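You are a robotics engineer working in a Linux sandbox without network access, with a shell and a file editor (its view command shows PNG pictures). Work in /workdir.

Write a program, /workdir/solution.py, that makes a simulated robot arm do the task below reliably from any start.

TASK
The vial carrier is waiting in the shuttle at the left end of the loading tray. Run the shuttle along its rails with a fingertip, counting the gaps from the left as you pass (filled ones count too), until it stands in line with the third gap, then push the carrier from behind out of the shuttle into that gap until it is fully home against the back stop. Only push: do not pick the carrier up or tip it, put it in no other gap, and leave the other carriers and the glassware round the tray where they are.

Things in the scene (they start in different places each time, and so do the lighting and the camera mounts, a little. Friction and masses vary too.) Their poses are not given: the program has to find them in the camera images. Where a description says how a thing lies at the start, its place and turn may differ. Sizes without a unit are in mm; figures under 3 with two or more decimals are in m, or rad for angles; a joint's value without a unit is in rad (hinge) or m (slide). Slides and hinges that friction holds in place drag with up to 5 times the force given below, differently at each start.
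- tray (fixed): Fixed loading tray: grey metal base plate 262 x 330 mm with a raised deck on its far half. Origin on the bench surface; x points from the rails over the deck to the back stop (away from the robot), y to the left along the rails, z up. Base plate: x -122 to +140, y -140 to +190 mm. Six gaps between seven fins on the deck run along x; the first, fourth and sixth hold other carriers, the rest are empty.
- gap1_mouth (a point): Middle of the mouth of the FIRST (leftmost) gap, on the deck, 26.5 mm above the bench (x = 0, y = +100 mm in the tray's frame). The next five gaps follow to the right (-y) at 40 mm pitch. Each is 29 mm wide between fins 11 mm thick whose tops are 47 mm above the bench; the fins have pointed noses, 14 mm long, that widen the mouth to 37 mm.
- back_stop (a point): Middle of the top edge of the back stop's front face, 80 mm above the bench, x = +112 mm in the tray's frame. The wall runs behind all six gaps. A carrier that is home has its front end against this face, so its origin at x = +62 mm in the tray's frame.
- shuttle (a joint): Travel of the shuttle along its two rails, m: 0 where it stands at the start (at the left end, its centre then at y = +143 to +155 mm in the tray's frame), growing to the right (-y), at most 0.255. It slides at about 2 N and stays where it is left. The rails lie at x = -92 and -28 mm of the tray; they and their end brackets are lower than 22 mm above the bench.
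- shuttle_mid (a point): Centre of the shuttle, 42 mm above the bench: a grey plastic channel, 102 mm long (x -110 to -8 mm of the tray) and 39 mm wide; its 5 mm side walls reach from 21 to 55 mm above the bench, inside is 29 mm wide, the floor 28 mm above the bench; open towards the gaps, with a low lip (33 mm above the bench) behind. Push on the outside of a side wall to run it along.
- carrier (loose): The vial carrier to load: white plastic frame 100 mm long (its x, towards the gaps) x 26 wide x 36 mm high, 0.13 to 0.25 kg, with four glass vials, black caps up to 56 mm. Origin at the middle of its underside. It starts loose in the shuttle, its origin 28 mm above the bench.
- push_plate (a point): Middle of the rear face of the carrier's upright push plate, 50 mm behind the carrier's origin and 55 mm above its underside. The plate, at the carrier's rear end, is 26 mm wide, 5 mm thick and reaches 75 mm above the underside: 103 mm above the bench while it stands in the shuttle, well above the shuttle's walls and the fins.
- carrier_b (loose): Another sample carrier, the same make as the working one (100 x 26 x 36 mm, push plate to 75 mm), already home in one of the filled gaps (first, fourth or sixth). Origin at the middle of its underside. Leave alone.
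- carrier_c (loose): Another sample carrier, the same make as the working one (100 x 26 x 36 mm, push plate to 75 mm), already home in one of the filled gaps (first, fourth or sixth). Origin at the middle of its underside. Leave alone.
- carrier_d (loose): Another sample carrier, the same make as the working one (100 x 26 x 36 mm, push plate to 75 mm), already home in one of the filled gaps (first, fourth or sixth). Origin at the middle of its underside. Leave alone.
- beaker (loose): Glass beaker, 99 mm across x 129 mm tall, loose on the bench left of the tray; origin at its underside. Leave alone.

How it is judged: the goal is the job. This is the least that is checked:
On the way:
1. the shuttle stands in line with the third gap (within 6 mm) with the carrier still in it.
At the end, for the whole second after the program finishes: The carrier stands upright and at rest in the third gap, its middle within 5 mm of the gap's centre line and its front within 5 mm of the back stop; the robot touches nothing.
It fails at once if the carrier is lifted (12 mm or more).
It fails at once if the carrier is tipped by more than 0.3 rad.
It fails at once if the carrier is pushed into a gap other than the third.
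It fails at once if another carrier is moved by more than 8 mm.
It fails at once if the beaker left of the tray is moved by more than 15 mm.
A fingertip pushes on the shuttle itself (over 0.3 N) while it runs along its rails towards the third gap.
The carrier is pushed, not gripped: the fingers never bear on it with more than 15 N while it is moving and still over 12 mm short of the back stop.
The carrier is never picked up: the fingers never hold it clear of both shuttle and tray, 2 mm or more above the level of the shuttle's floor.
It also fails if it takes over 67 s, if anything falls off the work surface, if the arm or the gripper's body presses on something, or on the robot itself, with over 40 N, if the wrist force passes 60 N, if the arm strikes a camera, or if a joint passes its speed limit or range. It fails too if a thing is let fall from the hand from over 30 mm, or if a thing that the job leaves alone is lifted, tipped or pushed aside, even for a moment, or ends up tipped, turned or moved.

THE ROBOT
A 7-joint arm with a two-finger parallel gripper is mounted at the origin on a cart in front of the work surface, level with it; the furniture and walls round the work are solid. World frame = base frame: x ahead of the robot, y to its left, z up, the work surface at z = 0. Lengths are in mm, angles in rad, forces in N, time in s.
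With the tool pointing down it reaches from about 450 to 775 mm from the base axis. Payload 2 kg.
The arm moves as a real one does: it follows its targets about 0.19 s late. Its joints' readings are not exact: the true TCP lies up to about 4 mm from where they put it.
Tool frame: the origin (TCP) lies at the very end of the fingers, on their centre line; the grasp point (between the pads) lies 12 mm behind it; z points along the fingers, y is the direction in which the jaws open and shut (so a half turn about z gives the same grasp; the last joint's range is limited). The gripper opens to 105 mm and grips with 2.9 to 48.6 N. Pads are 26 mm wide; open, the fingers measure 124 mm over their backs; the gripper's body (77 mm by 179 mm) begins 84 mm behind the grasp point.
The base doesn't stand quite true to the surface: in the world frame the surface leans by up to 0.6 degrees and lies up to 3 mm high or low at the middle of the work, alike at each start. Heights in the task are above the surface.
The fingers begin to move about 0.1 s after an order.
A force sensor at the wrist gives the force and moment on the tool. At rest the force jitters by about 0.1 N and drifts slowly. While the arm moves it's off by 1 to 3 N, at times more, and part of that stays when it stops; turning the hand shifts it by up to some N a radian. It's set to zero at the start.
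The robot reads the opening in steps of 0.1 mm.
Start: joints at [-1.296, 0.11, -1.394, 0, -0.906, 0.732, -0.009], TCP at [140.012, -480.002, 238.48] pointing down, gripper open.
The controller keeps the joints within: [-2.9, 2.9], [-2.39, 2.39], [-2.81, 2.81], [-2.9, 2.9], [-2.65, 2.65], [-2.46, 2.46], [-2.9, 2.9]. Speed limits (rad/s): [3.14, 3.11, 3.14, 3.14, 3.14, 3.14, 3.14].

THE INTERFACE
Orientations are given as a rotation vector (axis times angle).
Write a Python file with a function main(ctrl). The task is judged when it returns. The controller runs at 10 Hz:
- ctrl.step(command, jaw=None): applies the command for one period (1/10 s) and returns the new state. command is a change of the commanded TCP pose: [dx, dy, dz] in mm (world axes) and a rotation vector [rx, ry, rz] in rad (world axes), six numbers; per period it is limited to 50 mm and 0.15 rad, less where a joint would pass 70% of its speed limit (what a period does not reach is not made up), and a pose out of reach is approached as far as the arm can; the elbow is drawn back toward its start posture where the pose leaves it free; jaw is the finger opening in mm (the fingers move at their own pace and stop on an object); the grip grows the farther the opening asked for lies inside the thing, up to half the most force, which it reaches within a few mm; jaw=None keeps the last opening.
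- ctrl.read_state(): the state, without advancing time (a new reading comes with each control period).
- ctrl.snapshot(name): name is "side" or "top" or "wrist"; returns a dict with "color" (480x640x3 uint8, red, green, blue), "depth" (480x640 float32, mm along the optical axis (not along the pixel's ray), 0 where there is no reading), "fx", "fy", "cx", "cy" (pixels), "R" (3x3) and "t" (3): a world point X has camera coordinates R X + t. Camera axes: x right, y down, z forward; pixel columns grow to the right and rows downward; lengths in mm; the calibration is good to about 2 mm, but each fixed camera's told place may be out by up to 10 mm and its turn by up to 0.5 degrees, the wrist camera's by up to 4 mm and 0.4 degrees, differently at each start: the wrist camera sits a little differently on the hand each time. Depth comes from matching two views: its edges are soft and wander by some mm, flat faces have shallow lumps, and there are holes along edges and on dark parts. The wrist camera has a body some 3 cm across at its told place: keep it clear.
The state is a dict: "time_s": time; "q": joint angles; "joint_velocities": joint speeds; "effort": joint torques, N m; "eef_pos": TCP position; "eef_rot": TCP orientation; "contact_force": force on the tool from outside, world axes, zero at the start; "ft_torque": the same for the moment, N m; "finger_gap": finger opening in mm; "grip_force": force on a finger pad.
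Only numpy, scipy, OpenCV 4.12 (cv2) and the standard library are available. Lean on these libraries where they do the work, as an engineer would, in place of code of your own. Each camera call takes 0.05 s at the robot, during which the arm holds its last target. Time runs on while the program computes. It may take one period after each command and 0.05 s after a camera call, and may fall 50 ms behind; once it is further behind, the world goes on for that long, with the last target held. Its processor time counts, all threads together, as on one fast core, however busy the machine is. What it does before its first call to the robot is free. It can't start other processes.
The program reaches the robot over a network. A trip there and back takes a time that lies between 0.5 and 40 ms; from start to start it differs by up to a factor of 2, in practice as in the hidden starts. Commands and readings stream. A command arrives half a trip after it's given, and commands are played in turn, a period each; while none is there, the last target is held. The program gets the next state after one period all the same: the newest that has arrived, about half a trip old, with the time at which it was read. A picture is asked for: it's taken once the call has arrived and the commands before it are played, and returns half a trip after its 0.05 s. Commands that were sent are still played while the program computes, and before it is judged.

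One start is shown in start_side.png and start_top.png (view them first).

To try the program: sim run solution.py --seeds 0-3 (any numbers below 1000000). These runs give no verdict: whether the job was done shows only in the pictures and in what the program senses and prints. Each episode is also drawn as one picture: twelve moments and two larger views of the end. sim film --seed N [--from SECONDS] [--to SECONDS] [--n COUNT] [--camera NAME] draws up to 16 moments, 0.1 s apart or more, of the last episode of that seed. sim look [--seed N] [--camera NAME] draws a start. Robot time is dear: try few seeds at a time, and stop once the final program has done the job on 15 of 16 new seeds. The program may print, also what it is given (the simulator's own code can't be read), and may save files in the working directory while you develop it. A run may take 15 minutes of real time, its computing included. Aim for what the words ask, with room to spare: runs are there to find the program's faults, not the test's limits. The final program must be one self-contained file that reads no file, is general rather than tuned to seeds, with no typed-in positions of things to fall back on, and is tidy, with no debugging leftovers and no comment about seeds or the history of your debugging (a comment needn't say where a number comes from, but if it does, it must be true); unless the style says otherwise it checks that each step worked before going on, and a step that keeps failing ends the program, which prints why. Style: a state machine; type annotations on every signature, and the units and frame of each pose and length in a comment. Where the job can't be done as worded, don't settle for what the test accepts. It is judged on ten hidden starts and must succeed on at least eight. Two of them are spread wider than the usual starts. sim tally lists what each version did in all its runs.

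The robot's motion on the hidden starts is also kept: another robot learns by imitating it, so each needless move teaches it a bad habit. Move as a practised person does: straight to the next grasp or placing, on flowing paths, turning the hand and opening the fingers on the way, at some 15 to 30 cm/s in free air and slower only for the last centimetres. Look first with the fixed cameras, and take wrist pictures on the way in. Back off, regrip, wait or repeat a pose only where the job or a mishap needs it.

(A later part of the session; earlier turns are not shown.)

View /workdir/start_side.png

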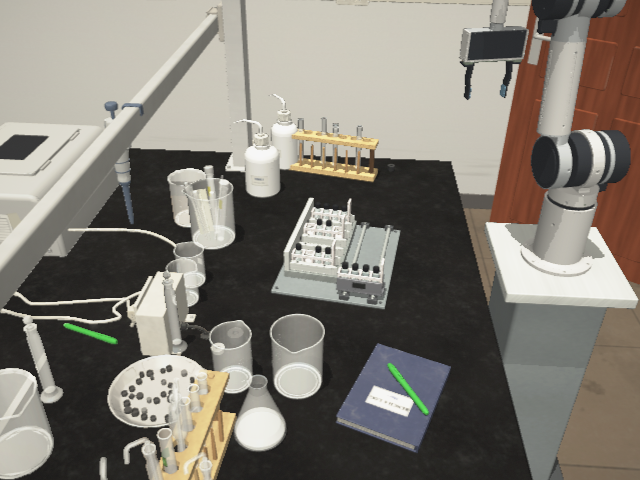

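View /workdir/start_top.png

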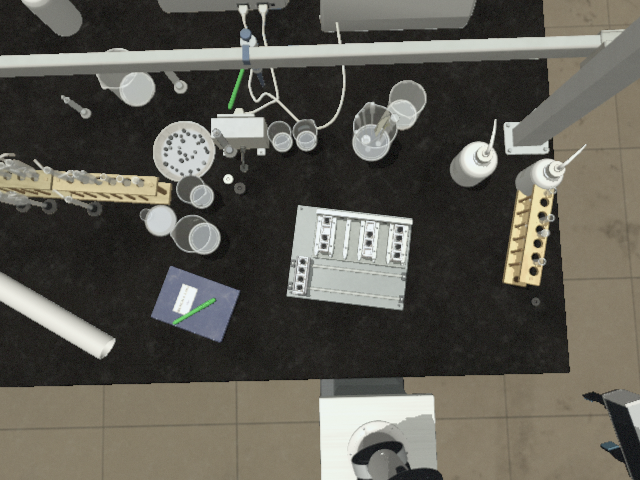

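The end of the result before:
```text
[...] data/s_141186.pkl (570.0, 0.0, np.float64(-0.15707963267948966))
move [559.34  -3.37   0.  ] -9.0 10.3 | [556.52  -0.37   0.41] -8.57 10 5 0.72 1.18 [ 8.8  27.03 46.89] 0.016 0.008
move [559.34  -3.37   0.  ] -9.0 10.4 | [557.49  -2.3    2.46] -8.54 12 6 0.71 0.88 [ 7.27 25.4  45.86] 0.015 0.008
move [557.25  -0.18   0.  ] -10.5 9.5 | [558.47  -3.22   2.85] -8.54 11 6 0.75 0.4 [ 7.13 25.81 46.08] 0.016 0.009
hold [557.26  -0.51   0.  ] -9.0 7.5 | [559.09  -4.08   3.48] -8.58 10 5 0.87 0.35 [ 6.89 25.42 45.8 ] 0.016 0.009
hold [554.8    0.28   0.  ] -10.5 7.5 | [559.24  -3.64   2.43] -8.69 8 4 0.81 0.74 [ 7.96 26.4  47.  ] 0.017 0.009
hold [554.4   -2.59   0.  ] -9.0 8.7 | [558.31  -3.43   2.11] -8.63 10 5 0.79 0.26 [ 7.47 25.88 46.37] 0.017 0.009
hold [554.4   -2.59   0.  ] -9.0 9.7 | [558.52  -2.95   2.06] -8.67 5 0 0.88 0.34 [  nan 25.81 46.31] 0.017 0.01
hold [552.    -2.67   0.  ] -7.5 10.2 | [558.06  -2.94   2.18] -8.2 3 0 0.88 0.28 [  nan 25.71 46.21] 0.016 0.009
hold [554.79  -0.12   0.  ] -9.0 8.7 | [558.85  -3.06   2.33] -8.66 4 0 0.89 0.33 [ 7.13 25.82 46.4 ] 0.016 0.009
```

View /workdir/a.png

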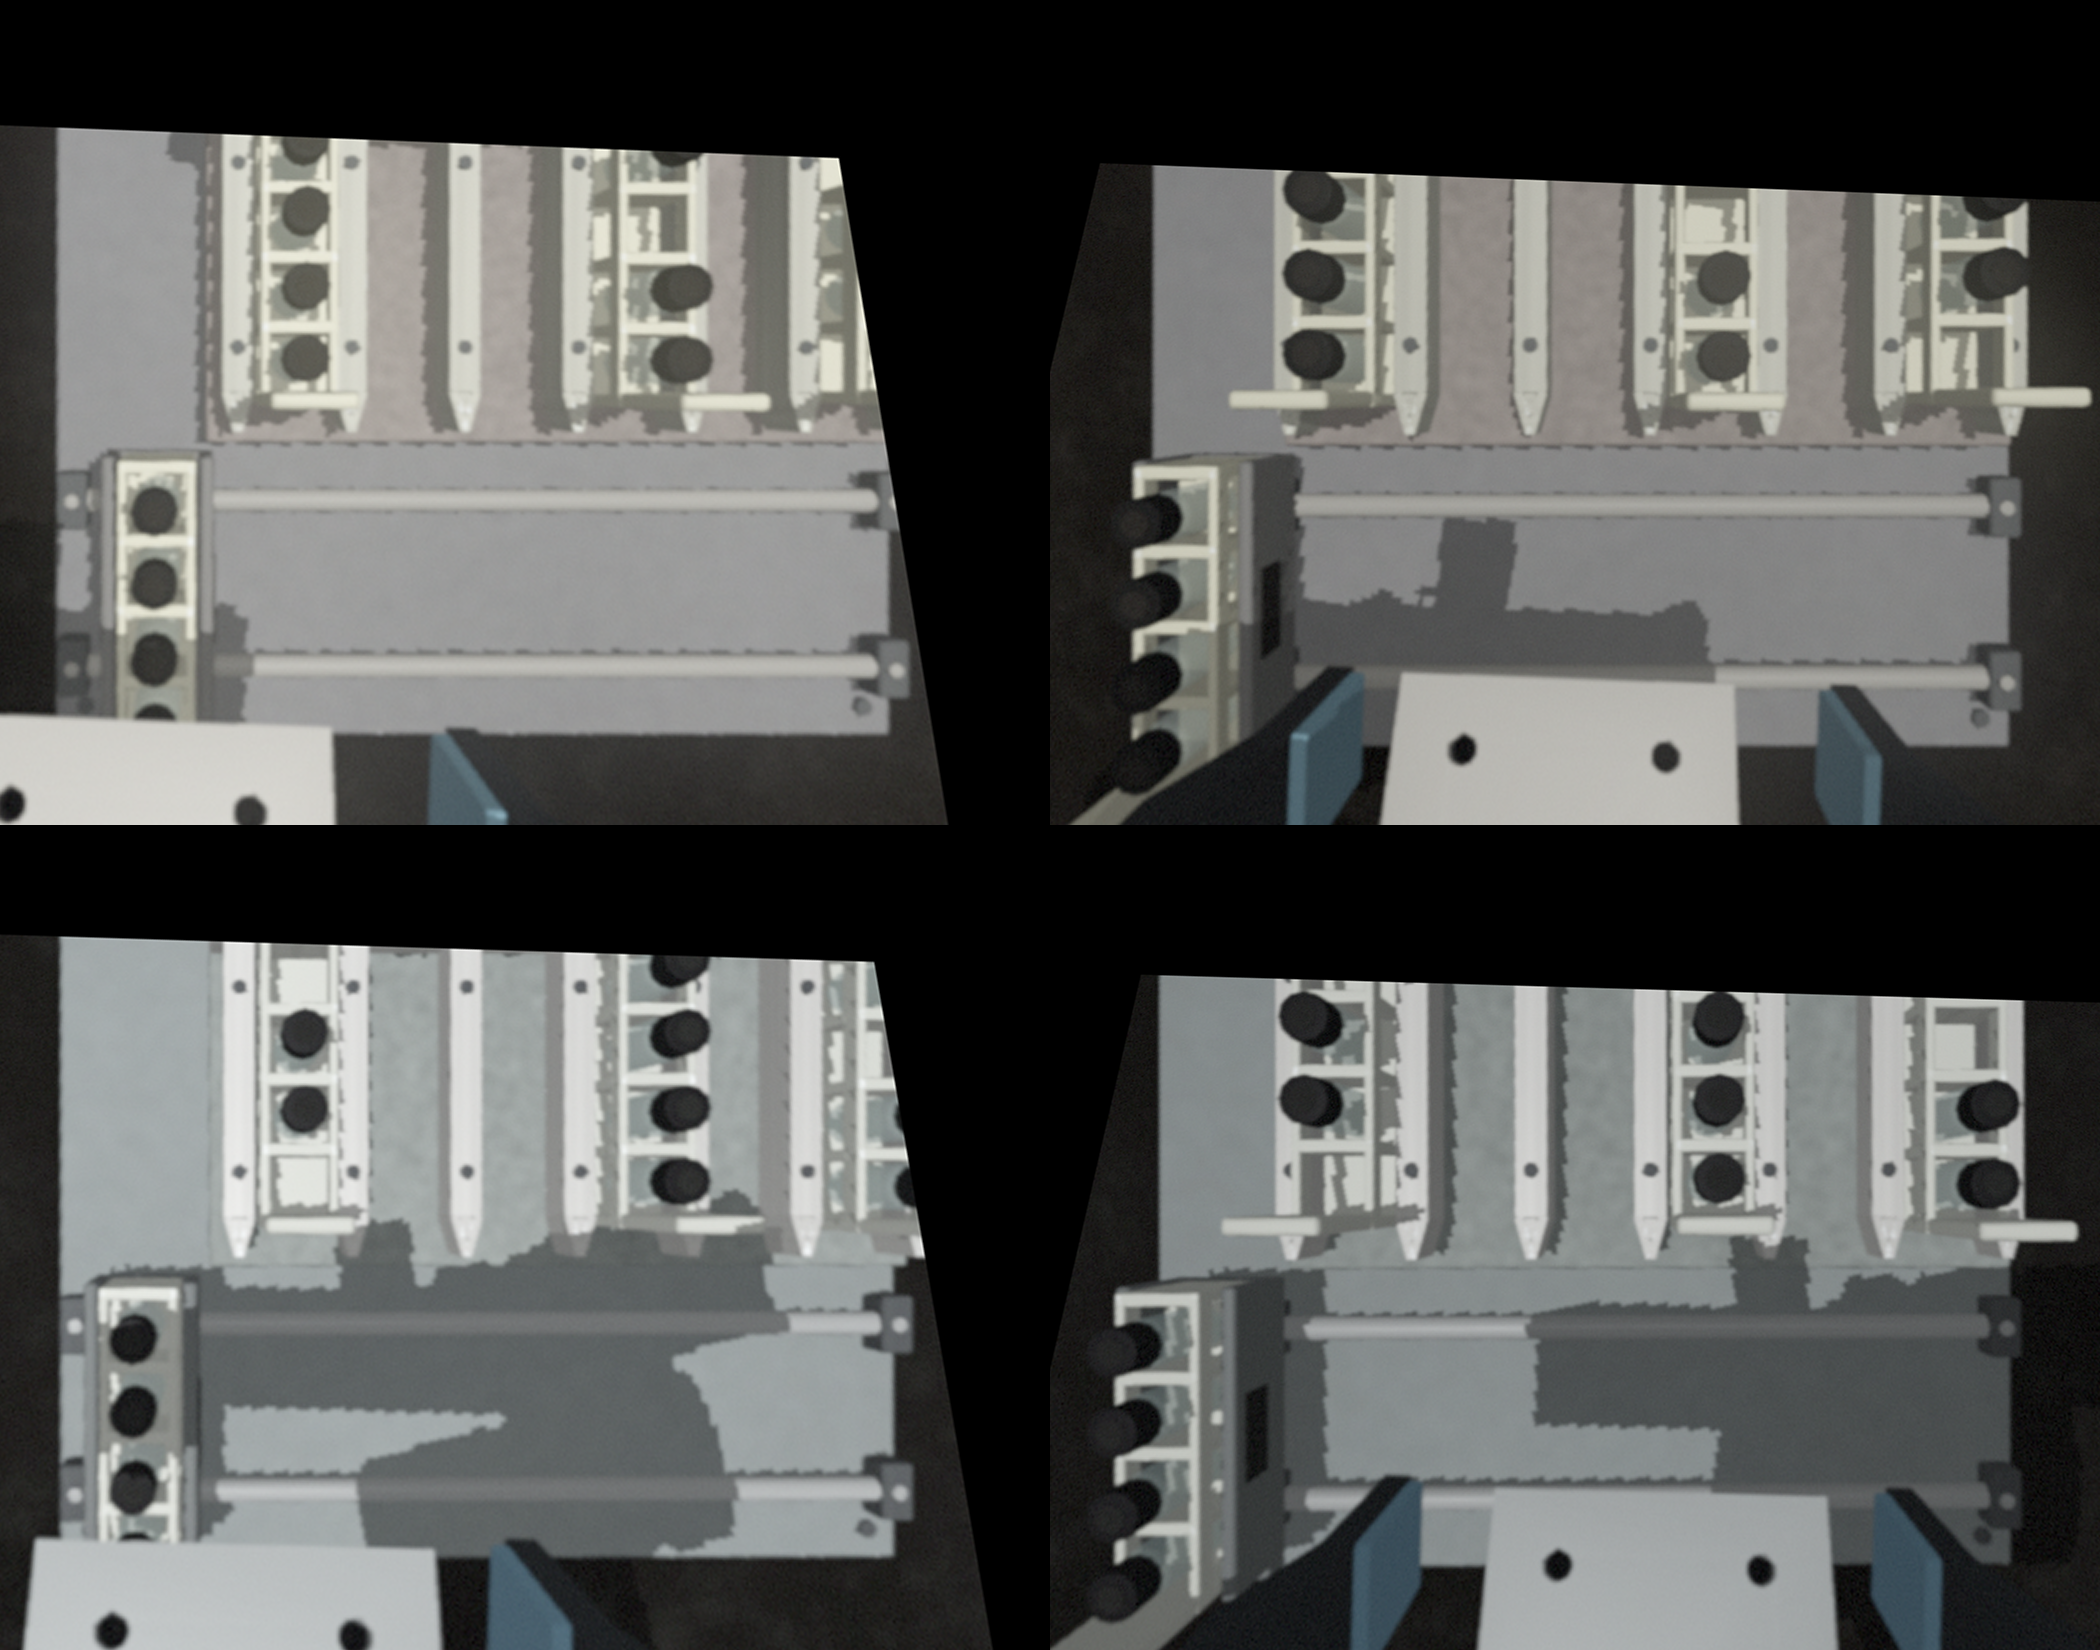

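```bash
cd /workdir; cat > solution.py <<'E'
"""Load the vial carrier into the third gap of the tray, by pushing only.

The hand points down and keeps one heading, square to the tray. It comes down
astride the shuttle, runs it along with the tip of the left finger, draws back,
shuts, and pushes the carrier home with the edge of the shut fingers.

Units: mm, rad, N, s. Frames:
  world  the robot's base frame.
  tray   origin on the bench under the gaps' mouths; x towards the back stop,
         y to the left along the rails, z up.
  tool   origin at the fingertips (TCP); z along the fingers, y across the jaws.
"""
from __future__ import annotations

from collections import Counter, deque
from dataclasses import dataclass
from enum import Enum, auto
from typing import Any, Callable

import cv2
import numpy as np
from scipy.interpolate import BPoly
from scipy.optimize import least_squares
from scipy.spatial.transform import Rotation, Slerp

Array = np.ndarray
Shot = dict[str, Any]  # what ctrl.snapshot returns

# ---- The tray and the carrier: mm, tray frame unless noted -------------------
GAP_Y = 100.0 - 40.0 * np.arange(6)  # the gaps' centre lines, counted from the left
FILLED_Y = GAP_Y[[0, 3, 5]]
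TARGET_Y = float(GAP_Y[2])
FIN_Y = 120.0 - 40.0 * np.arange(7)
SCREWS = np.array([(x, y, 47.0) for x in (30.0, 95.0) for y in FIN_Y])  # on the fins' tops
SCREW_RADIUS = 2.3
SHUTTLE_HALF_WIDTH = 19.5
SHUTTLE_REAR_X = -110.0
WAITING_X = -58.5  # the carrier's origin while it is in the shuttle
HOME_X = 62.0  # the carrier's origin against the back stop
SHUTTLE_FLOOR_Z = 28.0
DECK_Z = 26.5
CARRIER_HALF_LENGTH = 50.0
CAPS = np.array([(x, 0.0, 52.0) for x in (-34.5, -11.5, 11.5, 34.5)])  # carrier's frame
CAP_RADIUS = 7.0
# The loaded tray as depth cameras see it: (x from, x to, y from, y to, top), lowest first.
TRAY_BLOCKS = (
    [(-122, 140, -140, 190, 8), (-96, -88, -135, 185, 18), (-32, -24, -135, 185, 18)]
    + [(-2, 112, -126, 126, DECK_Z)]
    + [(7, 112, y - 5.5, y + 5.5, 47) for y in FIN_Y]
    + [(12, 112, y - 14, y + 14, 64) for y in FILLED_Y]
    + [(-110, -8, 130, 168, 64), (112, 122, -126, 126, 80)]
)

# ---- The hand ----------------------------------------------------------------
HAND_IN_TRAY = Rotation.from_rotvec([0.0, np.pi, 0.0])  # down, camera on the gaps' side
FINGER_HALF_WIDTH = 12.0  # mm, tool x
ASTRIDE_JAW = 76.0  # mm, opening while the hand is astride the shuttle
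CLEAR_ROWS = 265  # the hand hides the wrist picture from about this pixel row down

# ---- TCP places and margins: mm, tray frame ----------------------------------
RUN_X, RUN_Z = -78.0, 38.0  # on the shuttle's wall, between the rails and above them
LOOK_Y, LOOK_Z = 35.0, 170.0  # where the tray is pictured on the way in
PUSH_Z = 63.0  # low on the push plate, above the shuttle's walls
STAND_OFF = 11.0  # room left between a finger and the face it is about to push
LAST_LOOK = 16.0  # a push is measured again this far from its end
LINE_TOLERANCE = 1.5  # carrier to the gap's centre line, before it is pushed in
HOME_TOLERANCE = 2.5  # carrier to its home, along and across the gap

# ---- Motion ------------------------------------------------------------------
PERIOD = 0.1  # s
FREE_SPEED, NEAR_SPEED, SLIDE_SPEED = 280.0, 160.0, 110.0  # mm/s
TOUCH_SPEED, SEAT_SPEED = 35.0, 8.0  # mm/s
ACCELERATION = 450.0  # mm/s^2
BUMP_FORCE, RUN_FORCE, JAM_FORCE, SEAT_FORCE = 12.0, 25.0, 10.0, 4.0  # N, change at the wrist
MAX_TRIES = 3


class StepFailed(Exception):
    """A step's check did not hold; the text says why."""


@dataclass(frozen=True)
class TrayPose:
    """The tray's frame in the world."""

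    origin: Array  # mm, world
    yaw: float  # rad, about world z

    @property
    def turn(self) -> Rotation:
        return Rotation.from_rotvec([0.0, 0.0, self.yaw])

    def to_world(self, points: Array | list) -> Array:
        """Points (mm, tray) -> points (mm, world)."""
        return np.asarray(points) @ self.turn.as_matrix().T + self.origin

    def to_tray(self, points: Array) -> Array:
        """Points (mm, world) -> points (mm, tray)."""
        return (points - self.origin) @ self.turn.as_matrix()


# ---- Seeing ------------------------------------------------------------------
def camera_place(shot: Shot) -> Array:
    """The camera's centre (mm, world)."""
    return -shot["R"].T @ shot["t"]


def project(shot: Shot, points: Array) -> Array:
    """Points (mm, world) -> pixels (column, row)."""
    local = points @ shot["R"].T + shot["t"]
    return local[..., :2] / local[..., 2:] * [shot["fx"], shot["fy"]] + [shot["cx"], shot["cy"]]


def rays(shot: Shot, pixels: Array) -> Array:
    """Pixels (column, row) -> their rays (world), scaled to one mm of depth."""
    flat = (pixels - [shot["cx"], shot["cy"]]) / [shot["fx"], shot["fy"]]
    return np.column_stack([flat, np.ones(len(flat))]) @ shot["R"]


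def cloud(shot: Shot, rows: int, stride: int) -> tuple[Array, Array]:
    """Points (mm, world) and their brightness, from the picture's first `rows` rows."""
    row, column = (stride * index for index in np.nonzero(shot["depth"][:rows:stride, ::stride]))
    reach = rays(shot, np.column_stack([column, row])) * shot["depth"][row, column, None]
    return camera_place(shot) + reach, shot["color"][row, column, 1]


def plan_view(points: Array, values: Array, corner: Array, shape: tuple[int, int],
              cell: float) -> tuple[Array, Array]:
    """Mean value in each cell of an x-y grid, and which cells were seen.

    points, corner and cell are in mm, in any one frame.
    """
    index = np.floor((points[:, :2] - corner) / cell).astype(int)
    inside = np.all((index >= 0) & (index < shape), axis=1)
    flat = np.ravel_multi_index(index[inside].T, shape)
    count = np.bincount(flat, minlength=shape[0] * shape[1])
    mean = np.bincount(flat, values[inside], count.size) / np.maximum(count, 1)
    return mean.reshape(shape).astype(np.float32), (count > 0).reshape(shape).astype(np.float32)


def tray_heights(half_cells: int, cell: float, yaw: float) -> Array:
    """Heights (mm) of the tray turned by yaw (rad), on a grid of `cell` mm about its origin."""
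    along, across = (np.mgrid[-half_cells:half_cells, -half_cells:half_cells] + 0.5) * cell
    x = along * np.cos(yaw) + across * np.sin(yaw)
    y = across * np.cos(yaw) - along * np.sin(yaw)
    heights = np.zeros(x.shape, np.float32)
    for x0, x1, y0, y1, top in TRAY_BLOCKS:
        heights[(x >= x0) & (x <= x1) & (y >= y0) & (y <= y1)] = top
    return cv2.GaussianBlur(heights, (0, 0), 1.0)


TOP_CELL, TOP_HALF = 5.0, 48  # mm, cells
TOP_CORNER, TOP_SHAPE = np.array([150.0, -650.0]), (190, 260)  # mm, world; cells: all within reach
TOP_MODELS = {yaw: tray_heights(TOP_HALF, TOP_CELL, yaw) for yaw in np.radians(np.arange(-45, 46, 3))}
WRIST_CELL, WRIST_HALF, WRIST_SLACK = 2.5, 84, 20  # mm, cells, cells
WRIST_MODEL = tray_heights(WRIST_HALF + WRIST_SLACK, WRIST_CELL, 0.0)


def find_tray(shot: Shot) -> TrayPose:
    """The tray to a centimetre or two, by its heights and its bright plate in the top picture."""
    points, brightness = cloud(shot, rows=480, stride=1)
    low = np.abs(points[:, 2]) < 150.0
    heights, _ = plan_view(points[low], points[low, 2], TOP_CORNER, TOP_SHAPE, TOP_CELL)
    light, _ = plan_view(points[low], brightness[low], TOP_CORNER, TOP_SHAPE, TOP_CELL)
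    matches = []
    for yaw, model in TOP_MODELS.items():
        scores = (cv2.matchTemplate(heights, model, cv2.TM_CCOEFF_NORMED)
                  + cv2.matchTemplate(light, np.minimum(model, 8.0), cv2.TM_CCOEFF_NORMED)) / 2
        _, score, _, (column, row) = cv2.minMaxLoc(scores)
        matches.append((score, yaw, row, column))
    score, yaw, row, column = max(matches)
    if score < 0.55:
        raise StepFailed(f"no tray in the top picture (best match {score:.2f})")
    place = TOP_CORNER + (np.array([row, column]) + TOP_HALF) * TOP_CELL
    return TrayPose(np.append(place, 0.0), yaw)


def match_heights(points: Array, guess: TrayPose) -> TrayPose:
    """The tray to a few mm, from wrist depth points (mm, world).

    The whole row of filled and empty gaps is matched, which settles which gap is which.
    """
    corner, shape = np.full(2, -WRIST_HALF * WRIST_CELL), (2 * WRIST_HALF, 2 * WRIST_HALF)
    matches = []
    for turn in np.radians(np.arange(-4.5, 4.6, 1.5)):
        trial = TrayPose(guess.origin, guess.yaw + turn)
        local = trial.to_tray(points)
        heights, seen = plan_view(local, local[:, 2], corner, shape, WRIST_CELL)
        errors = cv2.matchTemplate(WRIST_MODEL, heights, cv2.TM_SQDIFF, mask=seen)
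        error, _, (column, row), _ = cv2.minMaxLoc(errors / max(seen.sum(), 1.0))
        shift = (WRIST_SLACK - np.array([row, column])) * WRIST_CELL
        matches.append((error, TrayPose(trial.to_world([*shift, 0.0]), trial.yaw)))
    return min(matches, key=lambda match: match[0])[1]


def find_dark_discs(shot: Shot, tray: TrayPose, places: Array, radius: float,
                    slack: float) -> tuple[Array, Array]:
    """Look in a wrist picture for a level dark disc within `slack` of each of `places`.

    places (tray frame), radius and slack are in mm. Returns which were found, and their pixels.
    """
    cell = radius / 12  # mm
    rim, reach = 19, round(slack / cell)  # cells
    disc = np.clip((np.hypot(*np.mgrid[-rim:rim + 1, -rim:rim + 1]) - 12) / 2 + 0.5, 0, 1)
    x, y = np.mgrid[-rim - reach:rim + reach + 1, -rim - reach:rim + reach + 1] * cell
    patch = np.stack([x, y, np.zeros_like(x)], axis=-1)
    grey = cv2.cvtColor(shot["color"][:CLEAR_ROWS], cv2.COLOR_RGB2GRAY)
    shade = np.log(grey.astype(np.float32) + 10.0)
    found, pixels = [], []
    for index, place in enumerate(places):
        lookup = project(shot, tray.to_world(place + patch)).astype(np.float32)
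        view = cv2.remap(shade, lookup, None, cv2.INTER_LINEAR, borderMode=cv2.BORDER_REPLICATE)
        scores = cv2.matchTemplate(view, disc.astype(np.float32), cv2.TM_CCOEFF_NORMED)
        _, score, _, (column, row) = cv2.minMaxLoc(scores)
        outline = lookup[row + rim - 12:row + rim + 13, column + rim - 12:column + rim + 13]
        if score > 0.7 and np.all((outline >= 0) & (outline < grey.shape[::-1])):
            found.append(index)
            pixels.append(lookup[row + rim, column + rim])
    return np.array(found, int), np.array(pixels, float).reshape(-1, 2)


def fit_screws(shot: Shot, guess: TrayPose, trust: float) -> TrayPose:
    """The tray to under a mm, from the screw heads on the fins in a wrist picture.

    trust is how far the guess may be out (mm).
    """
    found, pixels = find_dark_discs(shot, guess, SCREWS, SCREW_RADIUS, slack=2.5 * trust)
    if len(found) < 3:
        raise StepFailed(f"only {len(found)} of the fins' screws seen")
    start = np.append(guess.origin, guess.yaw)
    spread = trust * np.array([2.0, 2.0, 1.0, 0.005])  # mm, mm, mm, rad

    def misses(pose: Array) -> Array:
        return project(shot, TrayPose(pose[:3], pose[3]).to_world(SCREWS[found])) - pixels

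    def cost(pose: Array) -> Array:
        return np.append(misses(pose), (pose - start) / spread)

    pose = start
    for loss in ("soft_l1", "cauchy"):
        pose = least_squares(cost, pose, loss=loss, x_scale=spread).x
    if np.sum(np.linalg.norm(misses(pose), axis=1) < 2.0) < max(3, len(found) / 2):
        raise StepFailed("the screws seen do not fit the tray")
    return TrayPose(pose[:3], pose[3])


def find_waiting_carrier(points: Array) -> float:
    """The y (mm, tray) of the carrier in the shuttle, from depth points (mm, tray)."""
    x, y, z = points.T
    tops = y[(x > -95) & (x < -15) & (y > -140) & (y < 190) & (z > 58) & (z < 90)]
    if len(tops) < 40:
        raise StepFailed("no carrier seen in the shuttle")
    return float(np.mean(np.percentile(tops, [10, 90])))


def find_carrier(shot: Shot, tray: TrayPose, guess: Array) -> Array:
    """The carrier's origin (mm, tray) near a guess of it, from its caps in a wrist picture."""
    caps = guess + CAPS
    found, pixels = find_dark_discs(shot, tray, caps, CAP_RADIUS, slack=10.0)
    if len(found) == 0:
        raise StepFailed("the carrier is not where the finger should have brought it")
    eye = tray.to_tray(camera_place(shot))
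    sight = tray.turn.inv().apply(rays(shot, pixels))
    seen = eye + sight * ((caps[found, 2] - eye[2]) / sight[:, 2])[:, None]
    return np.median(seen - CAPS[found], axis=0)


# ---- Moving ------------------------------------------------------------------
class Arm:
    """Streams smooth TCP paths to the controller and watches the wrist force."""

    def __init__(self, ctrl: Any) -> None:
        self.ctrl = ctrl
        self.state = ctrl.read_state()
        self.target = self.place.copy()  # commanded TCP: mm, world
        self.heading = Rotation.from_rotvec(self.state["eef_rot"])  # commanded: tool -> world
        self.speed = 0.0  # commanded, mm/s
        self.forces = deque([self.state["contact_force"]], maxlen=3)  # N, world
        self.zero = self.forces[0]  # N, world
        eye = camera_place(ctrl.snapshot("wrist"))
        self.eye_offset = self.heading.inv().apply(eye - self.place)  # mm, tool

    @property
    def place(self) -> Array:
        """The measured TCP (mm, world)."""
        return np.asarray(self.state["eef_pos"])

    @property
    def force(self) -> Array:
        """The force on the tool since the last tare (N, world)."""
        return self.forces[-1] - self.zero

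    def tare(self) -> None:
        """Take the latest readings as no force."""
        self.zero = np.mean(self.forces, axis=0)

    def picture(self) -> tuple[Shot, Array]:
        """A wrist picture, and where the TCP was as it was taken (mm, world)."""
        shot = self.ctrl.snapshot("wrist")
        return shot, camera_place(shot) - self.heading.apply(self.eye_offset)

    def step(self, target: Array, heading: Rotation | None = None, jaw: float | None = None) -> None:
        """One period towards a TCP place (mm, world), heading (tool -> world) and opening (mm)."""
        heading = self.heading if heading is None else heading
        turn = (heading * self.heading.inv()).as_rotvec()
        self.state = self.ctrl.step(np.concatenate([target - self.target, turn]), jaw)
        self.speed = float(np.linalg.norm(target - self.target)) / PERIOD
        self.target, self.heading = target, heading
        self.forces.append(self.state["contact_force"])

    def settle(self) -> None:
        """Hold the target until the arm has caught up with it."""
        for _ in range(8):
            before = self.place
            self.step(self.target)
            if np.linalg.norm(self.place - before) < 0.6:
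                return

    def follow(self, controls: Array, speed: float, end_speed: float = 0.0,
               max_force: float = np.inf, heading: Rotation | None = None,
               jaw: Callable[[], float] | None = None) -> None:
        """Follow the Bezier curve from the present target through `controls` (mm, world).

        Speeds are in mm/s. The hand turns to `heading` (tool -> world) on the way, and `jaw`
        gives the opening (mm) at each period. Yields and fails above `max_force` (N).
        """
        curve = BPoly(np.vstack([self.target, controls])[:, None], [0.0, 1.0])(np.linspace(0, 1, 200))
        way = np.append(0.0, np.cumsum(np.linalg.norm(np.diff(curve, axis=0), axis=1)))  # mm
        if way[-1] < 0.05:
            return
        rising = self.speed ** 2 + 2 * ACCELERATION * way
        falling = end_speed ** 2 + 2 * ACCELERATION * (way[-1] - way)
        pace = np.minimum(np.sqrt(np.minimum(rising, falling)), speed)  # mm/s
        clock = np.append(0.0, np.cumsum(2 * np.diff(way) / (pace[:-1] + pace[1:])))  # s
        ticks = np.linspace(0.0, clock[-1], max(1, round(clock[-1] / PERIOD)) + 1)[1:]
        ends = Rotation.concatenate([self.heading, self.heading if heading is None else heading])
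        headings = Slerp([0.0, 1.0], ends)(np.interp(ticks, clock, way / way[-1]))
        targets = np.column_stack([np.interp(ticks, clock, axis) for axis in curve.T])
        for target, turned in zip(targets, headings):
            self.step(target, turned, None if jaw is None else jaw())
            load = float(np.linalg.norm(self.force))
            if load > max_force:
                self.step(self.place + 2.0 * self.force / load)
                self.settle()
                raise StepFailed(f"the hand met {load:.0f} N")
        self.speed = end_speed


# ---- The job -----------------------------------------------------------------
class State(Enum):
    LOCATE = auto()
    APPROACH = auto()
    SURVEY = auto()
    STRADDLE = auto()
    RUN_SHUTTLE = auto()
    LINE_UP = auto()
    GO_BEHIND = auto()
    PUSH = auto()
    SEAT = auto()
    WITHDRAW = auto()
    DONE = auto()


class Job:
    """The state machine: each state acts, checks its result and names the next state."""

    def __init__(self, ctrl: Any) -> None:
        self.ctrl = ctrl
        self.arm = Arm(ctrl)
        self.tray: TrayPose
        self.carrier: Array  # its origin as last known: mm, tray
        self.lane_y: float  # the TCP's y that is in line with the carrier: mm, tray
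        self.home_x: float  # the TCP's x that puts the carrier home: mm, tray

    def run(self) -> None:
        """Step through the states; a state that fails is tried again from a safe one."""
        steps = {  # state: (its action, where to take up again if it fails)
            State.LOCATE: (self.locate, State.LOCATE),
            State.APPROACH: (self.approach, State.APPROACH),
            State.SURVEY: (self.survey, State.SURVEY),
            State.STRADDLE: (self.straddle, State.APPROACH),
            State.RUN_SHUTTLE: (self.run_shuttle, State.RUN_SHUTTLE),
            State.LINE_UP: (self.line_up, State.LINE_UP),
            State.GO_BEHIND: (self.go_behind, State.GO_BEHIND),
            State.PUSH: (self.push, State.PUSH),
            State.SEAT: (self.seat, State.SEAT),
            State.WITHDRAW: (self.withdraw, State.WITHDRAW),
        }
        state, failures = State.LOCATE, Counter()
        while state is not State.DONE:
            action, retry = steps[state]
            try:
                state = action()
            except StepFailed as why:
                failures[state] += 1
                if failures[state] >= MAX_TRIES:
                    print(f"Giving up in {state.name}: {why}")
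                    return
                print(f"{state.name}: {why}; trying again")
                self.arm.settle()
                state = retry

    def move(self, controls: list, speed: float, **options: Any) -> None:
        """Arm.follow, with the control points in the tray's frame (mm)."""
        self.arm.follow(self.tray.to_world(controls), speed, **options)

    def hand(self) -> Array:
        """The commanded TCP (mm, tray)."""
        return self.tray.to_tray(self.arm.target)

    def look(self, guess: Callable[[Array], list]) -> Array:
        """Picture the tray and the carrier together; returns the TCP at that moment (mm, tray).

        `guess` gives the carrier's likely origin for a TCP place (both mm, tray).
        """
        shot, tcp = self.arm.picture()
        self.tray = fit_screws(shot, self.tray, trust=2.0)
        tcp = self.tray.to_tray(tcp)
        self.carrier = find_carrier(shot, self.tray, np.array(guess(tcp)))
        return tcp

    def locate(self) -> State:
        """Find the tray with the top camera."""
        self.tray = find_tray(self.ctrl.snapshot("top"))
        return State.APPROACH

    def approach(self) -> State:
        """Swing round the base and arrive over the rails, travelling along them."""
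        start = self.arm.target
        end = self.tray.to_world([RUN_X, LOOK_Y, LOOK_Z])
        lead = 0.38 * np.linalg.norm(end - start)  # mm
        round_base = np.array([-start[1], start[0], 0.0]) / np.hypot(*start[:2])
        controls = [start + lead * round_base, self.tray.to_world([RUN_X, LOOK_Y - lead, LOOK_Z + 20]), end]
        self.arm.follow(np.array(controls), FREE_SPEED, end_speed=NEAR_SPEED,
                        heading=self.tray.turn * HAND_IN_TRAY, jaw=lambda: ASTRIDE_JAW)
        return State.SURVEY

    def survey(self) -> State:
        """Fix the tray, its gaps and the shuttle with a wrist picture taken in passing."""
        shot, _ = self.arm.picture()
        points, _ = cloud(shot, CLEAR_ROWS, stride=2)
        self.tray = fit_screws(shot, match_heights(points, self.tray), trust=3.5)
        self.carrier = np.array([WAITING_X, find_waiting_carrier(self.tray.to_tray(points)), SHUTTLE_FLOOR_Z])
        return State.STRADDLE

    def straddle(self) -> State:
        """Arc over the carrier and down, the left fingertip just left of the shuttle."""
        y = self.carrier[1] + SHUTTLE_HALF_WIDTH + STAND_OFF - ASTRIDE_JAW / 2
        self.arm.tare()
        self.move([[RUN_X, y, LOOK_Z], [RUN_X, y, LOOK_Z - 30], [RUN_X, y, RUN_Z]], NEAR_SPEED,
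                  max_force=BUMP_FORCE, heading=self.tray.turn * HAND_IN_TRAY)
        return State.RUN_SHUTTLE

    def run_shuttle(self) -> State:
        """Run the shuttle past the first two gaps, then measure what is left and finish."""
        lead = ASTRIDE_JAW / 2 - SHUTTLE_HALF_WIDTH  # mm the TCP runs ahead of the shuttle's middle
        self.arm.tare()
        self.move([[RUN_X, self.carrier[1] - lead - 4.0, RUN_Z]], TOUCH_SPEED,
                  end_speed=TOUCH_SPEED, max_force=RUN_FORCE)
        self.move([[RUN_X, TARGET_Y - lead + LAST_LOOK, RUN_Z]], SLIDE_SPEED,
                  end_speed=TOUCH_SPEED, max_force=RUN_FORCE)
        tcp = self.look(lambda tcp: [WAITING_X, tcp[1] + lead, SHUTTLE_FLOOR_Z])
        self.move([[RUN_X, tcp[1] + TARGET_Y - self.carrier[1], RUN_Z]], TOUCH_SPEED, max_force=RUN_FORCE)
        return State.LINE_UP

    def line_up(self) -> State:
        """Check that the carrier faces the third gap."""
        self.arm.settle()
        tcp = self.look(lambda _: [WAITING_X, TARGET_Y, SHUTTLE_FLOOR_Z])
        miss = self.carrier[1] - TARGET_Y
        print(f"Shuttle at the third gap, carrier {miss:+.1f} mm from its centre line")
        self.lane_y = self.hand()[1] + ASTRIDE_JAW / 2 - SHUTTLE_HALF_WIDTH
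        if abs(miss) > LINE_TOLERANCE:
            self.move([[RUN_X, self.hand()[1] - miss, RUN_Z]], TOUCH_SPEED, max_force=RUN_FORCE)
            raise StepFailed("out of line")
        return State.GO_BEHIND

    def go_behind(self) -> State:
        """Draw back off the shuttle and shut the fingers behind the push plate."""
        clear_x = SHUTTLE_REAR_X - FINGER_HALF_WIDTH  # mm, tray: fingers level with the shuttle's rear

        def jaw() -> float:
            return ASTRIDE_JAW if self.tray.to_tray(self.arm.place)[0] > clear_x else 0.0

        self.move([[RUN_X, self.lane_y, RUN_Z + 10], [clear_x - STAND_OFF, self.lane_y, PUSH_Z]],
                  NEAR_SPEED, max_force=RUN_FORCE, jaw=jaw)
        for _ in range(15):
            if self.arm.state["finger_gap"] < 30.0:
                return State.PUSH
            self.arm.step(self.arm.target, jaw=jaw())
        raise StepFailed("the fingers did not shut")

    def push(self) -> State:
        """Ease the carrier between the fins' noses, then slide it nearly home."""
        lead = CARRIER_HALF_LENGTH + FINGER_HALF_WIDTH  # mm from the TCP to the carrier's origin
        self.arm.tare()
        self.move([[WAITING_X - lead + 25.0, self.lane_y, PUSH_Z]], TOUCH_SPEED,
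                  end_speed=TOUCH_SPEED, max_force=JAM_FORCE)
        self.move([[HOME_X - lead - LAST_LOOK, self.lane_y, PUSH_Z]], SLIDE_SPEED,
                  end_speed=TOUCH_SPEED, max_force=JAM_FORCE)
        tcp = self.look(lambda tcp: [tcp[0] + lead, TARGET_Y, DECK_Z])
        self.home_x = tcp[0] + HOME_X - self.carrier[0]
        return State.SEAT

    def seat(self) -> State:
        """Creep on until the back stop is felt."""
        self.move([[self.home_x - 3.0, self.lane_y, PUSH_Z]], TOUCH_SPEED,
                  end_speed=SEAT_SPEED, max_force=JAM_FORCE)
        self.arm.tare()
        along = self.tray.turn.apply([1.0, 0.0, 0.0])
        while -self.arm.force @ along < SEAT_FORCE:
            if self.hand()[0] > self.home_x + 5.0:
                raise StepFailed("no back stop felt")
            self.arm.step(self.arm.target + along * SEAT_SPEED * PERIOD)
        return State.WITHDRAW

    def withdraw(self) -> State:
        """Back off and up, and check that the carrier stands home."""
        x = self.hand()[0]
        self.arm.speed = 0.0
        self.move([[x - 20.0, self.lane_y, PUSH_Z], [x - 25.0, self.lane_y, PUSH_Z + 55.0]], NEAR_SPEED)
        self.look(lambda _: [HOME_X, TARGET_Y, DECK_Z])
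        short, aside = HOME_X - self.carrier[0], self.carrier[1] - TARGET_Y
        print(f"Carrier in the third gap, {short:+.1f} mm from the back stop, {aside:+.1f} mm from the centre line")
        return State.DONE


def main(ctrl: Any) -> None:
    Job(ctrl).run()
E
cat > wrap_tail.py <<'E'

_main=main
class _Log:
    def __init__(s,c): s.c=c; s.log=[]; s.shots=[]; s.job=None
    def read_state(s): return s.c.read_state()
    def step(s,cmd,jaw=None):
        st=s.c.step(cmd,jaw); s.log.append((s.where(),np.array(cmd),jaw,st,getattr(s.job,'tray',None) and (s.job.tray.origin,s.job.tray.yaw))); return st
    def where(s):
        import sys
        f=sys._getframe()
        while f.f_back and f.f_back.f_code.co_name!='run': f=f.f_back
        return f.f_code.co_name
    def snapshot(s,n):
        c=s.c.snapshot(n); s.shots.append((s.where(),n,c,len(s.log),getattr(s.job,'tray',None) and (s.job.tray.origin,s.job.tray.yaw))); return c
def main(ctrl):
    import pickle
    L=_Log(ctrl); L.job=Job(L)
    try: L.job.run()
    finally:
        top=[c for _,n,c,*_ in L.shots if n=='top'][0]
        fn='data/r_%d.pkl'%abs(int(top['t'][0]*1000)); print(fn, getattr(L.job,'tray',None))
        pickle.dump(dict(log=L.log,shots=L.shots),open(fn,'wb'))
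E
cat > show.py <<'E'
import pickle,sys,numpy as np,cv2
from solution import *
np.set_printoptions(precision=1,suppress=True,linewidth=200,floatmode='fixed')
d=pickle.load(open(sys.argv[1],'rb')); tr=TrayPose(*d['log'][-1][4])
tg=np.array([139.97,-479.72,237.87])
for w,cmd,jaw,s,_ in d['log']:
    tg=tg+cmd[:3]
    if w!='approach': print(f"{s['time_s']:.2f} {w:12s}",tr.to_tray(tg),tr.to_tray(s['eef_pos']),tr.turn.inv().apply(s['contact_force']),round(s['finger_gap'],1),round(s['grip_force'],1))
ims=[c['color'][...,::-1] for w,n,c,*_ in d['shots'][1:]]
ims+=[0*ims[0]]*(-len(ims)%3)
cv2.imwrite('a.png',np.vstack([np.hstack(ims[i:i+3]) for i in range(0,len(ims),3)]))
E
cat > off.py <<'E'
import pickle,glob,time
from solution import *
np.set_printoptions(precision=1,suppress=True)
for f in sorted(glob.glob('data/s_*')):
    d=pickle.load(open(f,'rb')); t0=find_tray(d['shots'][0][1]); print(t0)
    for k,c,s in d['shots'][2:6]:
        t=time.process_time(); P,_=cloud(c,CLEAR_ROWS,2); m=match_heights(P,t0); tr=fit_screws(c,m,3.5); y=find_waiting_carrier(tr.to_tray(P)); t=time.process_time()-t
        try: q=find_carrier(c,tr,np.array([WAITING_X,y,28]))
        except StepFailed: q=None
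        print(tr.to_tray(camera_place(c)),m.origin,tr.origin,round(y,1),q,round(t,3))
E
python3 off.py; cat solution.py wrap_tail.py > dev.py; sim run dev.py --seeds 0
```

```text
TrayPose(origin=array([575.,  -5.,   0.]), yaw=np.float64(0.15707963267948966))
[ -3.1 -23.3 377.2] [579.3 -14.4   0. ] [581.2 -17.    2.8] 146.0 None 0.087
[ 14.8  74.1 371.7] [579.7 -16.8   0. ] [582.2 -17.5   2.8] 148.5 [-57.6 147.4  28. ] 0.054
[ 17.8 136.1 365.5] [580.2 -19.3   0. ] [582.8 -17.6   3. ] 150.9 [-57.3 148.   28. ] 0.054
[ 17.6 136.3 300.8] [579.7 -16.8   0. ] [583.3 -17.5   3. ] 149.9 [-57.3 148.1  28. ] 0.055
TrayPose(origin=array([560., -85.,   0.]), yaw=np.float64(-0.20943951023931956))
[ 38.1 -23.5 375.5] [552.6 -83.6   0. ] [551.7 -85.    4. ] 148.5 None 0.119
[ 33.6  66.9 370.4] [550.2 -83.2   0. ] [552.9 -85.7   3. ] 153.0 [-57. 153.  28.] 0.056
[ 23.3 123.8 365.8] [553.1 -81.2   0. ] [553.7 -86.2   2.7] 155.4 [-58.2 153.6  28. ] 0.056
[ 23.3 123.9 301.2] [547.8 -82.4   0. ] [554.  -86.4   2.6] 155.0 [-57.9 153.8  28. ] 0.057
TrayPose(origin=array([570.,   0.,   0.]), yaw=np.float64(-0.15707963267948966))
seed 0: ran (13.42 s, 0.07 s of it while the program computed)
  peaks (forces smoothed over 0.04 s; joint_speed as a share of its limit): {'wrist_N': 11.54, 'joint_speed': 0.19}
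  printed:
    Shuttle at the third gap, carrier +1.2 mm from its centre line
    Carrier in the third gap, -0.0 mm from the back stop, +1.2 mm from the centre line
    data/r_135426.pkl TrayPose(origin=array([552.66693726, -86.16324311,   3.55586593]), yaw=np.float64(-0.17586188949482948))
seed 0 drawn, picture: /workdir/pics/film_8_0.png
1 run
Traceback (most recent call last):
  File "/workdir/off.py", line 7, in <module>
    t=time.process_time(); P,_=cloud(c,CLEAR_ROWS,2); m=match_heights(P,t0); tr=fit_screws(c,m,3.5); y=find_waiting_carrier(tr.to_tray(P)); t=time.process_time()-t
                                                                                                       ~~~~~~~~~~~~~~~~~~~~^^^^^^^^^^^^^^^
  File "/workdir/solution.py", line 252, in find_waiting_carrier
    raise StepFailed("no carrier seen in the shuttle")
solution.StepFailed: no carrier seen in the shuttle
```

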